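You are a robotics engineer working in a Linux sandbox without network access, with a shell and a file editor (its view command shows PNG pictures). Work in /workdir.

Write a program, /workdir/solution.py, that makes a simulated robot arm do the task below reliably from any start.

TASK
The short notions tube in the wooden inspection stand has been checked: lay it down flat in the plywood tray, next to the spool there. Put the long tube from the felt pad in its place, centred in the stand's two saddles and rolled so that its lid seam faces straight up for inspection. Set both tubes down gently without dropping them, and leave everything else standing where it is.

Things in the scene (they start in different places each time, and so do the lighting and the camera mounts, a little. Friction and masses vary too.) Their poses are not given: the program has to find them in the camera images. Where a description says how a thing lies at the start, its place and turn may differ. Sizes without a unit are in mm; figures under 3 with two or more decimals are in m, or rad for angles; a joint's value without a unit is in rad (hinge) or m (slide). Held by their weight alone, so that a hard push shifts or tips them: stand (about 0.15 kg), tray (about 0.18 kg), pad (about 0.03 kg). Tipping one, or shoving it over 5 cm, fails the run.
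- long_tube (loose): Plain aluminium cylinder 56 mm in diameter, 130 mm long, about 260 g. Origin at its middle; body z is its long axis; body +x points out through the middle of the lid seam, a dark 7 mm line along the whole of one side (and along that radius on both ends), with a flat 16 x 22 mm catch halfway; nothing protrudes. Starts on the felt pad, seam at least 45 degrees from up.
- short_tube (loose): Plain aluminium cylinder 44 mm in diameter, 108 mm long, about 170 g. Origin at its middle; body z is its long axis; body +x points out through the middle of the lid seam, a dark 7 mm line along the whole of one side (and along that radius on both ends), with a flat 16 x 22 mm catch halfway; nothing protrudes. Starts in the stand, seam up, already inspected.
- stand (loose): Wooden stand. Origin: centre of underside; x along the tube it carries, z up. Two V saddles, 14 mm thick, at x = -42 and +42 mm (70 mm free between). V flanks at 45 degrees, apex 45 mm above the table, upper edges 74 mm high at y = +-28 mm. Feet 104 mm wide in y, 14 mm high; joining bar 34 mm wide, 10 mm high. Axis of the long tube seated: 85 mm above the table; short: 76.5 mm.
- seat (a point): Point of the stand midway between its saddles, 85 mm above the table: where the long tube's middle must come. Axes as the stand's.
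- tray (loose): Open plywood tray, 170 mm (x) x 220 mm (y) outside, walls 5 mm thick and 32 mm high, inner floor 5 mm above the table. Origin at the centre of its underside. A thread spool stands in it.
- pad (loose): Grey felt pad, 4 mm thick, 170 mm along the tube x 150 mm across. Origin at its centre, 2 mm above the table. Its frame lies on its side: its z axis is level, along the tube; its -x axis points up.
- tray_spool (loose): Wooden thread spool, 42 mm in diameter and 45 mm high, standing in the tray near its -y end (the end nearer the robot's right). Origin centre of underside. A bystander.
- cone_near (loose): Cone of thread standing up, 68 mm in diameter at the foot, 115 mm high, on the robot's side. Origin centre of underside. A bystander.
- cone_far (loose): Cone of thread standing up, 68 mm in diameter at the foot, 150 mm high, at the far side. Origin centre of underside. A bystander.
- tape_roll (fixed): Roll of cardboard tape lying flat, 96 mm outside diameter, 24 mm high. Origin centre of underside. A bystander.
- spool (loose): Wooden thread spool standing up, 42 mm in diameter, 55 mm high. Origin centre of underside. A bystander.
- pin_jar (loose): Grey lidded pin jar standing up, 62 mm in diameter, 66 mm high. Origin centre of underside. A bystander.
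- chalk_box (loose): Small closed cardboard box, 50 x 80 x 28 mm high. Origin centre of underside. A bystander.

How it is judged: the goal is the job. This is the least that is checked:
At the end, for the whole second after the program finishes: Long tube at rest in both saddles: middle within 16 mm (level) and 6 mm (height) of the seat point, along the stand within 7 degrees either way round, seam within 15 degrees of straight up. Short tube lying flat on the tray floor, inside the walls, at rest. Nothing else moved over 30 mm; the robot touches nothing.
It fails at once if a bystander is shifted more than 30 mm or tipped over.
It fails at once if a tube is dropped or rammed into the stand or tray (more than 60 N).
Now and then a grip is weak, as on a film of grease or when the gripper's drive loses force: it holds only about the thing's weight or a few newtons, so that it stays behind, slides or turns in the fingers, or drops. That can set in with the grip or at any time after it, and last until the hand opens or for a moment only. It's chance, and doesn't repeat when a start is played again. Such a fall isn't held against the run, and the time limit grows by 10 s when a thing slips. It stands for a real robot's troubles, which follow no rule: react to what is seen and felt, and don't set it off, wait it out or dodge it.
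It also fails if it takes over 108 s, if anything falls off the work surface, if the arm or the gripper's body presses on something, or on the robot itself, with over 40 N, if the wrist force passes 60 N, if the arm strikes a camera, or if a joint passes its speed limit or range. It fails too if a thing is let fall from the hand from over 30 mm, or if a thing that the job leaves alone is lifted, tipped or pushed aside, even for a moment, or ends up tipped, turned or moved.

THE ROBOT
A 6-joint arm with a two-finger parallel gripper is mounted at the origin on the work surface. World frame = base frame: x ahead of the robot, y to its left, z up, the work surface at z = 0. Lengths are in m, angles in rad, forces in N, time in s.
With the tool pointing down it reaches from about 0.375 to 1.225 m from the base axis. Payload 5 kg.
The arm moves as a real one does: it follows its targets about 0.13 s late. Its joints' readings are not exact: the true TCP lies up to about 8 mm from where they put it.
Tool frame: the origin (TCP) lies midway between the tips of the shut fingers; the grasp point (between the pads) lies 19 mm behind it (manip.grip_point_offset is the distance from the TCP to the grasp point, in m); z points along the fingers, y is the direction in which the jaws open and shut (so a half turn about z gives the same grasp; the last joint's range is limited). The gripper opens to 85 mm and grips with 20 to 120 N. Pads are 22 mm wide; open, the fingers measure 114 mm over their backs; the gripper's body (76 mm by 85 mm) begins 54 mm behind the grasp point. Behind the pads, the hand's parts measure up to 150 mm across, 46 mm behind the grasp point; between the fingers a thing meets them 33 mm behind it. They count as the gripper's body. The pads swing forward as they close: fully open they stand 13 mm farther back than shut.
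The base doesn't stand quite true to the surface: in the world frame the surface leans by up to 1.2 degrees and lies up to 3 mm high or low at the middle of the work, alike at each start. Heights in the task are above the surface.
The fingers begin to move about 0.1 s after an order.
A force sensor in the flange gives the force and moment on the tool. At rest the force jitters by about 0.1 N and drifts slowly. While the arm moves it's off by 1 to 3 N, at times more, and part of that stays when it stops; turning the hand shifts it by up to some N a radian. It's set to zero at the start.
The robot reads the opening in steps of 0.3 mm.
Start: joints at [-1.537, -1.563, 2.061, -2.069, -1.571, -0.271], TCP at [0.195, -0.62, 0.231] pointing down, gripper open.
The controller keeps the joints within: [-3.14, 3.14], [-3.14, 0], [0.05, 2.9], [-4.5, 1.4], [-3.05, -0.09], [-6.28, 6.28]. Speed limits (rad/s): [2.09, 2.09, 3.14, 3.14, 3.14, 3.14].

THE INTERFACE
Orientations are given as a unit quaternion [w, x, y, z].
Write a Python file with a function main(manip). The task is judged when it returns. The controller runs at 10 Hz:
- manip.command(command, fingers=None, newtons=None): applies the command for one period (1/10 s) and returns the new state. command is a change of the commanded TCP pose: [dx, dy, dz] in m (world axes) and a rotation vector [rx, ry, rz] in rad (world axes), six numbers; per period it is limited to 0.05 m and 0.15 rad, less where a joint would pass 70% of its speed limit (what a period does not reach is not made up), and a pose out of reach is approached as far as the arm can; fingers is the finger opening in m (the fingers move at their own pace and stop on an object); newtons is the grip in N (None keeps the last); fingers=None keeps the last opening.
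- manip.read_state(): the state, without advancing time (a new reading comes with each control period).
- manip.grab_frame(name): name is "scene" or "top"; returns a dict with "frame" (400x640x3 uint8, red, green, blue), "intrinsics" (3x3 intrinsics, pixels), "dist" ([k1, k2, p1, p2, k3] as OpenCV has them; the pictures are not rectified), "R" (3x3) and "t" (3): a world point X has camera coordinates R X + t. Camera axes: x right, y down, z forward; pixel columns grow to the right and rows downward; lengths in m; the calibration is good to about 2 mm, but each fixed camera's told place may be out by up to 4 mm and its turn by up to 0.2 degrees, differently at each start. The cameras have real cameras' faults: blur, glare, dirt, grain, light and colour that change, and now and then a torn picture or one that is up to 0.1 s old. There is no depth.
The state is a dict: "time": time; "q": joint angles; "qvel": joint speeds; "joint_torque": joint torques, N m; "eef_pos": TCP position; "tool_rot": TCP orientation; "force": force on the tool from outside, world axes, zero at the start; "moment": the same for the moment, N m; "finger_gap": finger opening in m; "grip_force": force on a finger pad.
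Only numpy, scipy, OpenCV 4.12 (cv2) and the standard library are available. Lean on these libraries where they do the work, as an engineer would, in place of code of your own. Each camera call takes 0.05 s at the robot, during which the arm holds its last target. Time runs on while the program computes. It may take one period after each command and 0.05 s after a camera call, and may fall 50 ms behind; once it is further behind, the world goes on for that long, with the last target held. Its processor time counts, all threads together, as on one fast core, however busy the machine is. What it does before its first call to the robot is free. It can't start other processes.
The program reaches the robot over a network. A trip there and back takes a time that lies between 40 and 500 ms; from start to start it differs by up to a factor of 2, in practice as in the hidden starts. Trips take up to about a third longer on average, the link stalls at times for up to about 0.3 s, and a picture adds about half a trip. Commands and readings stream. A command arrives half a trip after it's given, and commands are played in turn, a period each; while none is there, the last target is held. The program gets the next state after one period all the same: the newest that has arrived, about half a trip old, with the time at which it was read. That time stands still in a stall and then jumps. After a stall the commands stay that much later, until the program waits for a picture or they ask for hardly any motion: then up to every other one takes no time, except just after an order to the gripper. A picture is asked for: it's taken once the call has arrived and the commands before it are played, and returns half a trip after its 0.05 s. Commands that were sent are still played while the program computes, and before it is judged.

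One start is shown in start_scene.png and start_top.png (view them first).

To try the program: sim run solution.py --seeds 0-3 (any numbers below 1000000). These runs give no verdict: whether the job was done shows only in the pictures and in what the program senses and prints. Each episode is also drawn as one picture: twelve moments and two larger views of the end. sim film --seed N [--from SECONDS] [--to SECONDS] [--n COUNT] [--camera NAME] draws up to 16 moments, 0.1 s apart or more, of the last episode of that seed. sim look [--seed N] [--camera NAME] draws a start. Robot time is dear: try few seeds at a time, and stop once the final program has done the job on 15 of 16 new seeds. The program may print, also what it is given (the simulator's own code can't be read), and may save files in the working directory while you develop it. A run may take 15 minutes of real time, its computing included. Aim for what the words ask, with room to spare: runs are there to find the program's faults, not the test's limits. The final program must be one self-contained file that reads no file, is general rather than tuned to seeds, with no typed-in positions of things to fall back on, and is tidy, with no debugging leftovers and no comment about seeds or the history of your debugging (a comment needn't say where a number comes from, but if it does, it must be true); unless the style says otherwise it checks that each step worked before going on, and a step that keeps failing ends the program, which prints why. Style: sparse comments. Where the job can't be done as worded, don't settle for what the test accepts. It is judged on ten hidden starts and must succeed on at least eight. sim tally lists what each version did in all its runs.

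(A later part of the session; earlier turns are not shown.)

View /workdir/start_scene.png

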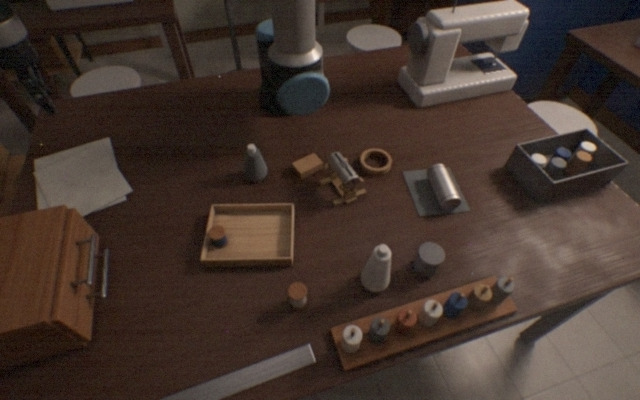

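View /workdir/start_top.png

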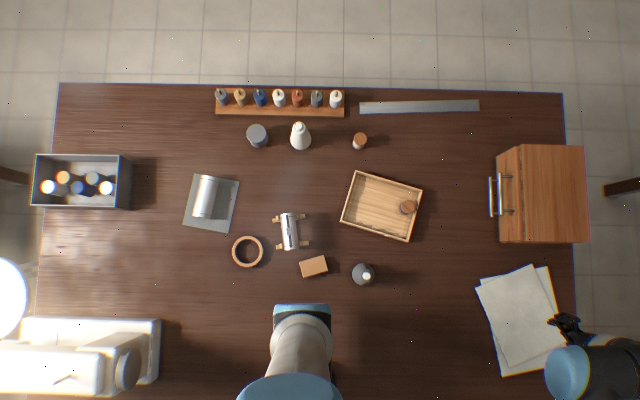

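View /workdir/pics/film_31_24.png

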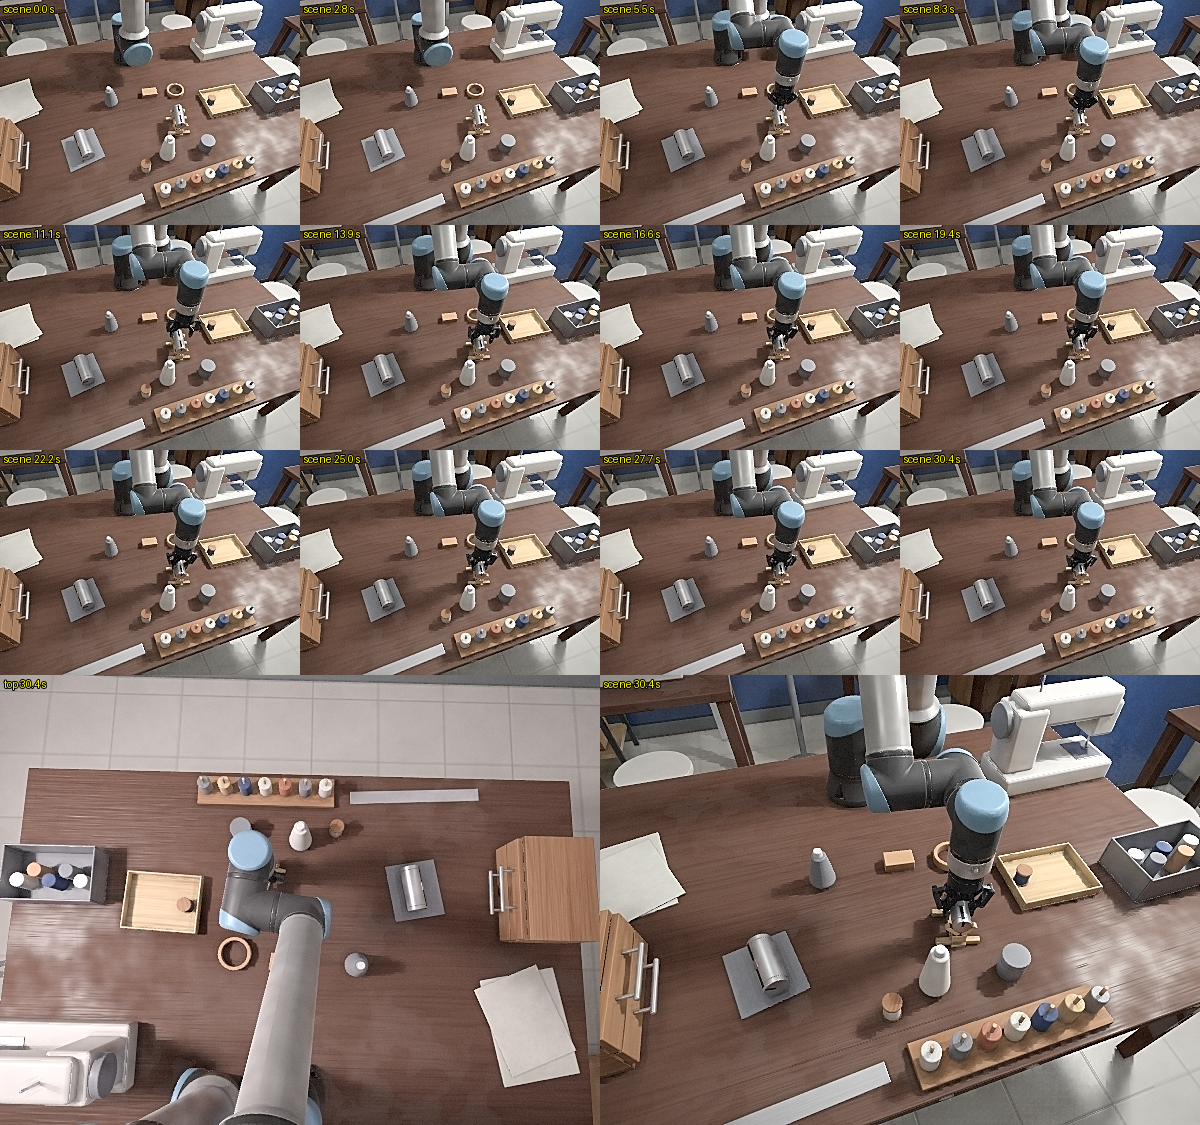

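```bash
cd /workdir && cat > t.py <<'E'
exec(open('off.py').read())
job,log,frames,notes=load('data/r-0.0198.pkl')
print(notes); print(len(log))
dump(log,115,len(log))
E
python3 t.py; cat rec.py; sed -n '/def travel/,/def look/p' p4_job.py
```

```text
stand moved [0.2 1.1 0. ] -0.3 1.45
things {'tray': [0.53, 0.4, -0.05], 'pad': [0.59, -0.35, 0.19], 'stand': [0.6, 0.1, -0.25]} 2 [ 0.587 -0.342  0.032  0.166  0.     0.   ] 1.4
[(0, 6, ('stand moved', array([0.2, 1.1, 0. ]), np.float64(-0.3), np.float32(1.45))), (0, 6, ('things', {'tray': [0.53, 0.4, -0.05], 'pad': [0.59, -0.35, 0.19], 'stand': [0.6, 0.1, -0.25]}, 2, array([ 0.587, -0.342,  0.032,  0.166,  0.   ,  0.   ]), np.float32(1.4))), (124, 6, ('bias', array([ 0. ,  0.1, -1.1]))), (124, 6, ('step', 'stow_short'))]
264
115 14.11 [0.2 0.8 0. ] [604.1 110.1  58.5] F [ 0.1 -2.7  0.3] 72 gap71.9 0.0
116 14.23 [0.2 0.8 0. ] [604.4 111.1  58.5] F [ 0.3 -2.1 -0.3] 72 gap71.9 0.0
117 14.33 [0.3 1.  0. ] [604.6 112.   58.5] F [ 0.2 -2.8 -0.4] 72 gap71.9 0.5
118 14.43 [-0.3 -1.2 -0. ] [604.8 112.7  58.5] F [ 0.4 -2.5  0.3] 72 gap71.9 0.5
119 14.53 [-0.8 -3.2 -0. ] [605.  113.6  58.5] F [-0.2 -2.9 -0. ] 72 gap71.9 0.5
120 14.62 [-1. -4. -0.] [605.1 113.6  58.5] F [ 0.3 -1.9  0. ] 72 gap71.9 0.0
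121 14.72 [-1. -4. -0.] [604.7 112.1  58.5] F [ 0.2 -1.1 -0.1] 72 gap71.9 0.0
122 14.82 [-0.7 -2.8 -0. ] [603.9 109.   58.5] F [ 0.6 -1.2  0.3] 72 gap71.9 0.0
123 14.93 [-0.2 -0.8 -0. ] [602.9 105.3  58.4] F [ 0.8 -1.5  0.2] 72 gap71.9 0.0
124 15.03 [0. 0. 0.] [601.9 101.5  58.4] F [ 0.3 -1.5 -0.3] 72 gap71.9 0.0
125 15.12 [0. 0. 0.] [601.4  99.7  58.4] F [ 1.3 -1.5  0.2] 72 gap71.9 0.0
126 15.22 [0. 0. 0.] [601.2  98.8  58.4] F [ 0.9 -1.5  0.2] 72 gap71.9 0.0
127 15.32 [0. 0. 0.] [601.1  98.5  58.4] F [ 0.8 -1.1  0.1] 65 gap71.9 0.0
128 15.43 [0. 0. 0.] [601.1  98.5  58.4] F [ 0.9 -1.1 -0. ] 58 gap71.9 0.0
129 15.53 [0. 0. 0.] [601.1  98.5  58.4] F [ 0.8 -1.2 -0.3] 51 gap67.4 0.0
130 15.63 [0. 0. 0.] [601.1  98.5  58.4] F [ 0.7 -1.3 -0.2] 44 gap59.4 0.0
131 15.72 [0. 0. 0.] [601.1  98.5  58.4] F [ 0.9 -1.2 -0.3] 37 gap53.5 0.0
132 15.82 [0. 0. 0.] [601.1  98.5  58.4] F [2.2 3.4 1. ] 0 gap46.3 1.2
133 15.93 [0. 0. 0.] [601.2  98.4  58.5] F [-0.9 -1.4  3.5] 0 gap43.1 25.7
134 16.03 [0. 0. 0.] [601.2  98.4  58.5] F [-0.5 -1.6  3.1] 0 gap43.1 25.6
135 16.12 [-0.  -0.   0.5] [601.2  98.4  58.6] F [-0.1 -1.8  2.6] 0 gap43.1 25.6
136 16.23 [-0.  -0.   1.5] [601.2  98.4  58.5] F [ 1.1 -1.8  0.2] 0 gap43.7 5.6
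137 16.32 [-0.  -0.   2.5] [601.1  98.5  58.6] F [ 0.9 -1.4 -1. ] 0 gap43.7 5.2
138 16.43 [-0.1 -0.   3.5] [601.   98.5  59.4] F [ 0.5 -1.6 -1.4] 0 gap43.7 5.2
139 16.52 [-0.1 -0.   3.5] [601.   98.5  61.1] F [ 0.1 -1.7 -0.7] 0 gap43.7 5.0
140 16.62 [-0.  -0.   2.5] [600.9  98.5  63.7] F [ 0.3 -1.6 -1.3] 0 gap43.7 4.7
141 16.73 [-0.  -0.   1.5] [600.9  98.5  67.3] F [-0.2 -1.4 -0.3] 0 gap43.7 4.4
142 16.83 [-0.  -0.   0.5] [600.9  98.5  70.4] F [ 1.1 -1.8 -1. ] 0 gap43.7 4.1
143 16.92 [0. 0. 0.] [600.9  98.5  72.3] F [ 0.2 -1.5 -0.7] 0 gap43.7 5.1
144 17.02 [0. 0. 0.] [600.9  98.5  73.8] F [ 0.7 -1.1 -0.2] 0 gap43.4 5.2
145 17.13 [0. 0. 0.] [601.   98.4  74.4] F [ 0.7 -1.   0.2] 0 gap43.4 5.2
146 17.23 [0. 0. 0.] [600.9  98.5  74.4] F [ 0.7 -0.9  0.2] 0 gap43.4 5.2
147 17.33 [0. 0. 0.] [600.9  98.5  74.5] F [ 0.7 -1.1  0.2] 0 gap43.4 5.2
148 17.43 [0. 0. 0.] [600.9  98.5  74.5] F [ 0.8 -1.3  0.2] 0 gap43.4 5.2
149 17.52 [ 0.   0.  -0.5] [600.9  98.5  74.5] F [ 0.6 -1.3  0.1] 0 gap43.4 5.2
150 17.62 [ 0.   0.  -0.5] [600.9  98.5  74.5] F [ 0.6 -1.1  0.1] 0 gap43.4 5.2
151 17.73 [ 0.   0.  -0.5] [601.   98.5  74.3] F [ 0.5 -1.   1.2] 0 gap43.4 5.6
152 17.82 [ 0.   0.  -0.3] [601.   98.4  74. ] F [ 0.8 -1.   1.6] 0 gap43.4 6.7
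153 17.93 [ 0.   0.  -0.3] [601.   98.4  73.5] F [ 0.7 -1.4  1.4] 0 gap43.4 5.6
154 18.02 [ 0.   0.  -0.5] [601.   98.5  73.1] F [ 0.5 -1.2  1. ] 0 gap43.7 5.3
155 18.12 [ 0.   0.  -0.4] [601.   98.5  72.7] F [ 0.5 -0.9  0.9] 0 gap43.7 5.3
156 18.23 [ 0.   0.  -0.4] [601.   98.5  72.3] F [ 0.6 -1.   0.4] 0 gap43.7 5.2
157 18.32 [ 0.   0.  -0.4] [601.   98.5  72. ] F [ 0.8 -0.8  0.3] 0 gap43.7 5.2
158 18.42 [ 0.   0.  -0.4] [601.   98.5  71.5] F [ 0.7 -0.9  0.4] 0 gap43.7 5.2
159 18.52 [ 0.   0.  -0.4] [601.   98.5  71.1] F [ 0.9 -0.8  0.6] 0 gap43.7 5.2
160 18.62 [ 0.   0.  -0.4] [601.   98.5  70.7] F [ 0.8 -0.5  0.3] 0 gap43.7 5.2
161 18.73 [ 0.   0.  -0.4] [601.   98.5  70.3] F [ 1.4 -0.7  0.5] 0 gap43.7 5.2
162 18.82 [ 0.   0.  -0.4] [601.   98.5  69.9] F [ 1.5 -1.2  0.7] 0 gap43.7 5.2
163 18.93 [ 0.   0.  -0.4] [601.   98.5  69.5] F [ 1.1 -1.3  0.5] 0 gap43.7 5.2
164 19.02 [ 0.   0.  -0.4] [601.   98.5  69.1] F [ 0.8 -1.3  0.7] 0 gap43.7 5.2
165 19.12 [ 0.   0.  -0.4] [601.   98.5  68.7] F [ 1.1 -1.4  0.9] 0 gap43.7 5.2
166 19.23 [ 0.   0.  -0.4] [601.   98.5  68.2] F [ 1.3 -1.   0.8] 0 gap43.7 5.2
167 19.32 [ 0.   0.  -0.4] [601.   98.5  67.9] F [ 0.8 -1.6  0.8] 0 gap43.7 5.2
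168 19.43 [ 0.   0.  -0.4] [601.   98.5  67.4] F [ 0.8 -1.3  0.9] 0 gap43.7 5.2
169 19.52 [ 0.   0.  -0.5] [601.   98.5  67. ] F [ 0.5 -1.   0.8] 0 gap43.7 5.2
170 19.62 [ 0.   0.  -0.4] [601.   98.5  66.6] F [ 0.7 -1.1  1. ] 0 gap43.7 5.2
171 19.73 [ 0.   0.  -0.4] [601.   98.5  66.2] F [ 0.8 -1.5  0.8] 0 gap43.7 5.2
172 19.82 [ 0.   0.  -0.4] [601.1  98.5  65.8] F [ 0.4 -1.3  0.9] 0 gap43.7 5.2
173 19.93 [ 0.   0.  -0.4] [601.   98.5  65.4] F [ 0.3 -1.6  1.1] 0 gap43.7 5.2
174 20.03 [ 0.   0.  -0.4] [601.1  98.5  64.9] F [ 0.2 -1.7  0.9] 0 gap43.7 5.2
175 20.13 [ 0.   0.  -0.4] [601.1  98.5  64.5] F [ 0.4 -1.2  0.8] 0 gap43.7 5.2
176 20.23 [ 0.   0.  -0.4] [601.1  98.5  64.1] F [ 0.4 -1.7  1.3] 0 gap43.7 5.2
177 20.33 [ 0.   0.  -0.4] [601.1  98.5  63.7] F [ 0.4 -1.9  1. ] 0 gap43.7 5.2
178 20.42 [ 0.   0.  -0.4] [601.1  98.5  63.3] F [ 0.5 -1.6  1.2] 0 gap43.7 5.2
179 20.52 [0. 0. 0.] [601.1  98.5  62.9] F [ 0.6 -1.4  0.8] 0 gap43.7 5.2
180 20.62 [ 0.   0.  -0.2] [601.1  98.5  62.5] F [ 0.2 -1.6  0.3] 0 gap43.7 5.2
181 20.73 [ 0.   0.  -0.3] [601.1  98.5  62.2] F [ 0.7 -1.5  0.6] 0 gap43.7 5.2
182 20.82 [ 0.   0.  -0.3] [601.1  98.5  62.1] F [ 0.7 -1.6  0.4] 0 gap43.7 5.2
183 20.93 [ 0.   0.  -0.3] [601.1  98.5  61.9] F [ 0.7 -1.7  0.7] 0 gap43.7 5.2
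184 21.02 [ 0.   0.  -0.2] [601.1  98.5  61.6] F [ 0.6 -1.6  0.9] 0 gap43.7 5.2
185 21.12 [ 0.   0.  -0.3] [601.1  98.5  61.4] F [ 0.5 -1.4  0.4] 0 gap43.7 5.2
186 21.12 [ 0.   0.  -0.2] [601.1  98.5  61.4] F [ 0.5 -1.4  0.4] 0 gap43.7 5.2
187 21.12 [0. 0. 0.] [601.1  98.5  61.4] F [ 0.5 -1.4  0.4] 0 gap43.7 5.2
188 21.43 [0. 0. 0.] [601.1  98.5  60.7] F [ 0.3 -1.7  0.3] 0 gap43.7 5.2
189 21.52 [ 0.   0.  -0.3] [601.1  98.5  60.5] F [ 0.3 -1.8  0.5] 0 gap43.7 5.2
190 21.62 [ 0.   0.  -0.3] [601.1  98.5  60.4] F [ 0.3 -1.5  0.5] 0 gap43.7 5.2
191 21.72 [ 0.   0.  -0.3] [601.1  98.5  60.3] F [ 0.1 -1.6  0.5] 0 gap43.7 5.2
192 21.83 [ 0.   0.  -0.2] [601.1  98.5  60.1] F [ 0.4 -1.2  0.5] 0 gap43.7 5.2
193 21.92 [ 0.   0.  -0.2] [601.1  98.5  59.8] F [ 0.3 -1.4  0.5] 0 gap43.7 5.2
194 22.03 [ 0.   0.  -0.2] [601.1  98.5  59.6] F [ 0.7 -1.5  0.7] 0 gap43.7 5.2
195 22.12 [ 0.   0.  -0.3] [601.1  98.5  59.4] F [ 0.6 -1.6  0.5] 0 gap43.7 5.2
196 22.23 [ 0.   0.  -0.2] [601.2  98.5  59.1] F [ 0.6 -1.3  0.8] 0 gap43.7 5.2
197 22.32 [ 0.   0.  -0.2] [601.2  98.5  58.9] F [ 0.8 -1.2  1. ] 0 gap43.7 5.2
198 22.43 [ 0.   0.  -0.3] [601.2  98.5  58.6] F [ 0.5 -1.   0.7] 0 gap43.7 5.2
199 22.52 [ 0.   0.  -0.3] [601.2  98.5  58.4] F [ 0.7 -1.2  0.7] 0 gap43.7 5.2
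200 22.62 [ 0.   0.  -0.2] [601.2  98.5  58.2] F [ 0.6 -0.7  1. ] 0 gap43.7 5.2
201 22.71 [ 0.   0.  -0.2] [601.2  98.5  58. ] F [ 0.9 -0.8  0.7] 0 gap43.7 5.2
202 22.83 [ 0.   0.  -0.2] [601.2  98.5  57.7] F [ 0.5 -0.8  0.6] 0 gap43.7 5.2
203 22.93 [ 0.   0.  -0.3] [601.2  98.5  57.5] F [ 0.6 -1.2  0.7] 0 gap43.7 5.2
204 23.02 [ 0.   0.  -0.2] [601.2  98.5  57.2] F [ 0.6 -0.9  0.6] 0 gap43.7 5.2
205 23.12 [ 0.   0.  -0.2] [601.2  98.5  57. ] F [ 0.6 -0.9  0.9] 0 gap43.7 5.2
206 23.22 [ 0.   0.  -0.2] [601.2  98.5  56.8] F [ 0.8 -0.9  1. ] 0 gap43.7 5.2
207 23.31 [ 0.   0.  -0.2] [601.2  98.5  56.6] F [ 1.  -0.9  0.5] 0 gap43.7 5.2
208 23.43 [ 0.   0.  -0.2] [601.2  98.5  56.3] F [ 0.3 -1.   0.9] 0 gap43.7 5.2
209 23.52 [ 0.   0.  -0.3] [601.2  98.5  56. ] F [ 0.5 -0.9  0.8] 0 gap43.7 5.2
210 23.61 [ 0.   0.  -0.2] [601.2  98.5  55.9] F [ 0.4 -1.   1.2] 0 gap43.7 5.2
211 23.73 [ 0.   0.  -0.2] [601.2  98.5  55.6] F [ 0.7 -1.1  0.9] 0 gap43.7 5.2
212 23.83 [ 0.   0.  -0.3] [601.2  98.5  55.3] F [ 0.6 -1.1  0.9] 0 gap43.7 5.2
213 23.93 [ 0.   0.  -0.2] [601.2  98.5  55.1] F [ 0.7 -0.9  1.2] 0 gap43.7 5.2
214 24.02 [ 0.   0.  -0.3] [601.2  98.5  54.9] F [ 0.6 -1.   0.8] 0 gap43.7 5.2
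215 24.12 [ 0.   0.  -0.2] [601.2  98.5  54.6] F [ 0.5 -1.1  0.8] 0 gap43.7 5.2
216 24.23 [ 0.   0.  -0.3] [601.2  98.5  54.4] F [ 0.6 -1.   0.7] 0 gap43.7 5.2
217 24.32 [ 0.   0.  -0.2] [601.2  98.5  54.2] F [ 0.4 -1.2  0.9] 0 gap43.7 5.2
218 24.43 [ 0.   0.  -0.2] [601.2  98.5  53.9] F [ 0.3 -0.8  0.9] 0 gap43.7 5.2
219 24.52 [ 0.   0.  -0.2] [601.2  98.5  53.7] F [ 0.4 -1.   0.9] 0 gap43.7 5.2
220 24.62 [ 0.   0.  -0.2] [601.2  98.5  53.4] F [ 0.8 -0.9  0.9] 0 gap43.7 5.2
221 24.72 [ 0.   0.  -0.2] [601.2  98.5  53.2] F [ 0.8 -0.9  0.7] 0 gap43.7 5.2
222 24.82 [ 0.   0.  -0.2] [601.2  98.5  53. ] F [ 1.  -0.9  0.8] 0 gap43.7 5.2
223 24.91 [ 0.   0.  -0.2] [601.2  98.5  52.8] F [ 0.7 -1.   0.8] 0 gap43.7 5.2
224 25.01 [ 0.   0.  -0.2] [601.2  98.5  52.5] F [ 0.7 -1.   0.8] 0 gap43.7 5.2
225 25.13 [ 0.   0.  -0.2] [601.2  98.5  52.2] F [ 0.8 -1.4  1. ] 0 gap43.7 5.2
226 25.21 [ 0.   0.  -0.3] [601.2  98.5  52. ] F [ 0.7 -1.3  0.9] 0 gap43.7 5.2
227 25.32 [ 0.   0.  -0.2] [601.3  98.5  51.8] F [ 0.9 -1.5  0.7] 0 gap43.7 5.2
228 25.43 [ 0.   0.  -0.3] [601.2  98.5  51.5] F [ 0.9 -1.5  0.6] 0 gap43.7 5.2
229 25.53 [ 0.   0.  -0.3] [601.2  98.5  51.3] F [ 0.6 -1.8  0.8] 0 gap43.7 5.2
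230 25.63 [ 0.   0.  -0.3] [601.3  98.5  51.1] F [ 0.7 -1.4  1. ] 0 gap43.7 5.2
231 25.73 [ 0.   0.  -0.2] [601.2  98.5  50.8] F [ 0.6 -1.4  1.3] 0 gap43.7 5.2
232 25.82 [ 0.   0.  -0.3] [601.3  98.5  50.6] F [ 0.5 -1.2  1.3] 0 gap43.7 5.2
233 25.93 [ 0.   0.  -0.2] [601.3  98.5  50.3] F [ 0.5 -1.6  1.6] 0 gap43.7 5.2
234 26.02 [ 0.   0.  -0.3] [601.3  98.5  50.1] F [ 0.4 -1.4  1.6] 0 gap43.7 5.2
235 26.13 [ 0.   0.  -0.2] [601.3  98.5  49.8] F [ 0.6 -1.7  1.5] 0 gap43.7 5.2
236 26.23 [ 0.   0.  -0.3] [601.3  98.5  49.6] F [ 0.4 -1.7  1.4] 0 gap43.7 5.2
237 26.32 [ 0.   0.  -0.2] [601.3  98.5  49.4] F [ 0.4 -1.9  1.3] 0 gap43.7 5.2
238 26.43 [ 0.   0.  -0.2] [601.3  98.5  49.1] F [ 1.  -1.7  1.2] 0 gap43.7 5.2
239 26.52 [ 0.   0.  -0.3] [601.3  98.5  48.9] F [ 0.2 -1.6  1.1] 0 gap43.7 5.2
240 26.62 [ 0.   0.  -0.2] [601.3  98.5  48.7] F [ 0.5 -1.6  1.2] 0 gap43.7 5.2
241 26.73 [ 0.   0.  -0.2] [601.3  98.5  48.4] F [ 0.7 -2.1  1.4] 0 gap43.7 5.2
242 26.82 [ 0.   0.  -0.3] [601.3  98.5  48.2] F [ 0.5 -2.   1. ] 0 gap43.7 5.2
243 26.93 [ 0.   0.  -0.3] [601.3  98.5  47.9] F [ 0.6 -1.7  0.9] 0 gap43.7 5.2
244 27.02 [ 0.   0.  -0.2] [601.3  98.5  47.7] F [ 0.3 -2.   0.7] 0 gap43.7 5.2
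245 27.12 [ 0.   0.  -0.3] [601.3  98.5  47.4] F [ 0.5 -1.9  1. ] 0 gap44.0 5.2
246 27.23 [ 0.   0.  -0.2] [601.3  98.5  47.2] F [ 0.4 -2.   0.7] 0 gap44.0 5.2
247 27.32 [ 0.   0.  -0.2] [601.3  98.5  47. ] F [ 0.6 -1.8  1. ] 0 gap44.0 5.2
248 27.43 [ 0.   0.  -0.2] [601.3  98.5  46.7] F [ 0.4 -1.8  1. ] 0 gap44.0 5.2
249 27.52 [ 0.   0.  -0.2] [601.3  98.5  46.5] F [ 0.4 -2.1  0.6] 0 gap44.0 5.2
250 27.62 [ 0.   0.  -0.2] [601.3  98.5  46.2] F [ 0.4 -2.1  0.9] 0 gap44.0 5.2
251 27.73 [ 0.   0.  -0.3] [601.3  98.5  46. ] F [ 0.5 -2.   1. ] 0 gap44.0 5.2
252 27.82 [ 0.   0.  -0.3] [601.3  98.5  45.8] F [ 0.3 -2.2  1.4] 0 gap44.0 5.2
253 27.93 [ 0.   0.  -0.2] [601.3  98.5  45.6] F [ 0.  -2.1  1.2] 0 gap44.0 5.2
254 28.02 [ 0.   0.  -0.2] [601.3  98.5  45.3] F [ 0.  -2.3  1.1] 0 gap44.0 5.2
255 28.13 [ 0.   0.  -0.3] [601.3  98.5  45. ] F [-0.  -2.1  1.4] 0 gap44.0 5.2
256 28.23 [ 0.   0.  -0.3] [601.3  98.5  44.8] F [ 0.1 -1.6  0.9] 0 gap44.0 5.2
257 28.32 [ 0.   0.  -0.3] [601.4  98.5  44.6] F [-0.  -1.6  0.9] 0 gap44.0 5.2
258 28.43 [ 0.   0.  -0.2] [601.4  98.5  44.3] F [ 0.  -2.   0.8] 0 gap44.0 5.2
259 28.52 [ 0.   0.  -0.3] [601.3  98.5  44.1] F [ 0.1 -1.7  0.8] 0 gap44.0 5.2
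260 28.62 [ 0.   0.  -0.3] [601.4  98.5  43.8] F [ 0.3 -1.7  0.8] 0 gap44.0 5.2
261 28.73 [ 0.   0.  -0.2] [601.4  98.5  43.6] F [ 0.5 -1.8  0.5] 0 gap44.0 5.2
262 28.82 [ 0.   0.  -0.2] [601.4  98.5  43.4] F [ 0.5 -1.6  0.4] 0 gap44.0 5.2
263 28.92 [ 0.   0.  -0.2] [601.4  98.5  43.2] F [ 0.4 -1.6  0.4] 0 gap44.0 5.2

# ---- development recorder
import pickle as _pk, glob as _gl, os as _os
_main = main
class _Rec:
    def __init__(s, m): s.m=m; s.log=[]; s.frames=[]; s.grip_point_offset=m.grip_point_offset
    def read_state(s): return s.m.read_state()
    def command(s, c, fingers=None, newtons=None):
        st=s.m.command(c, fingers=fingers, newtons=newtons); s.log.append((np.array(c),fingers,newtons,st)); return st
    def grab_frame(s, n):
        f=s.m.grab_frame(n); s.frames.append((n,len(s.log),f)); return f
def main(manip):
    r=_Rec(manip)
    try: _main(r)
    finally:
        key='%.4f'%r.frames[0][2]['t'][0]
        name='data/r%s.pkl'%key; print('rec',name)
        _pk.dump((r.log,r.frames,globals().get('NOTES')),open(name,'wb'))
NOTES=[]
_R=[]
_oi=_Rec.__init__
def _ni(s,m): _oi(s,m); _R.append(s)
_Rec.__init__=_ni
def note(*a):
    r=_R[0]; NOTES.append((len(r.log),len(r.frames),a)); print('%.1f'%r.m.read_state()['time'],*a)
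    def travel(self, goal, before=(), after=()):
        """Go to `goal` over the lowest clear way, with optional legs to leave and to arrive by."""
        arm = self.arm
        start = before[-1][0] if before else arm.pose
        blocks = self.blocks()
        gap, speed = (2 * arm.held.radius, CARRY) if arm.held else (MAX_GAP, FAST)
        needed = min(0.025, clearance([start, goal], blocks, gap, arm.held).min() - 0.004)
        middle = (start + goal) / 2
        middle[:2] *= max(1, min(0.5, np.hypot(*start[:2]), np.hypot(*goal[:2])) / np.hypot(*middle[:2]))
        options = []
        for height in np.arange(min(start[2], goal[2]), 0.36, 0.025):
            legs = [(np.r_[p[:2], max(p[2], height), p[3:]], speed) for p in (start, middle, goal)] + [(goal, speed)]
            options.append((clearance(trajectory(start, legs), blocks, gap, arm.held).min(), legs))
            if options[-1][0] >= needed:
                break
        room, legs = max(options, key=lambda o: o[0])
        if room < min(needed, 0.005):
            raise Failure("no clear way for the hand")
        arm.move(*before, *legs, *after)

    def view(self, camera, count):
        view = View([self.manip.grab_frame(CAMERAS[camera]) for _ in range(count)])
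        view.reframe(self.axes, self.origin, self.shifts[camera])
        return view

    def leave(self):
        """The leg that takes the open hand off a tube."""
        return [(moved(self.arm.pose, z=BACK_OFF), 1.5 * NEAR)]

    def look(self, targets, then):
```

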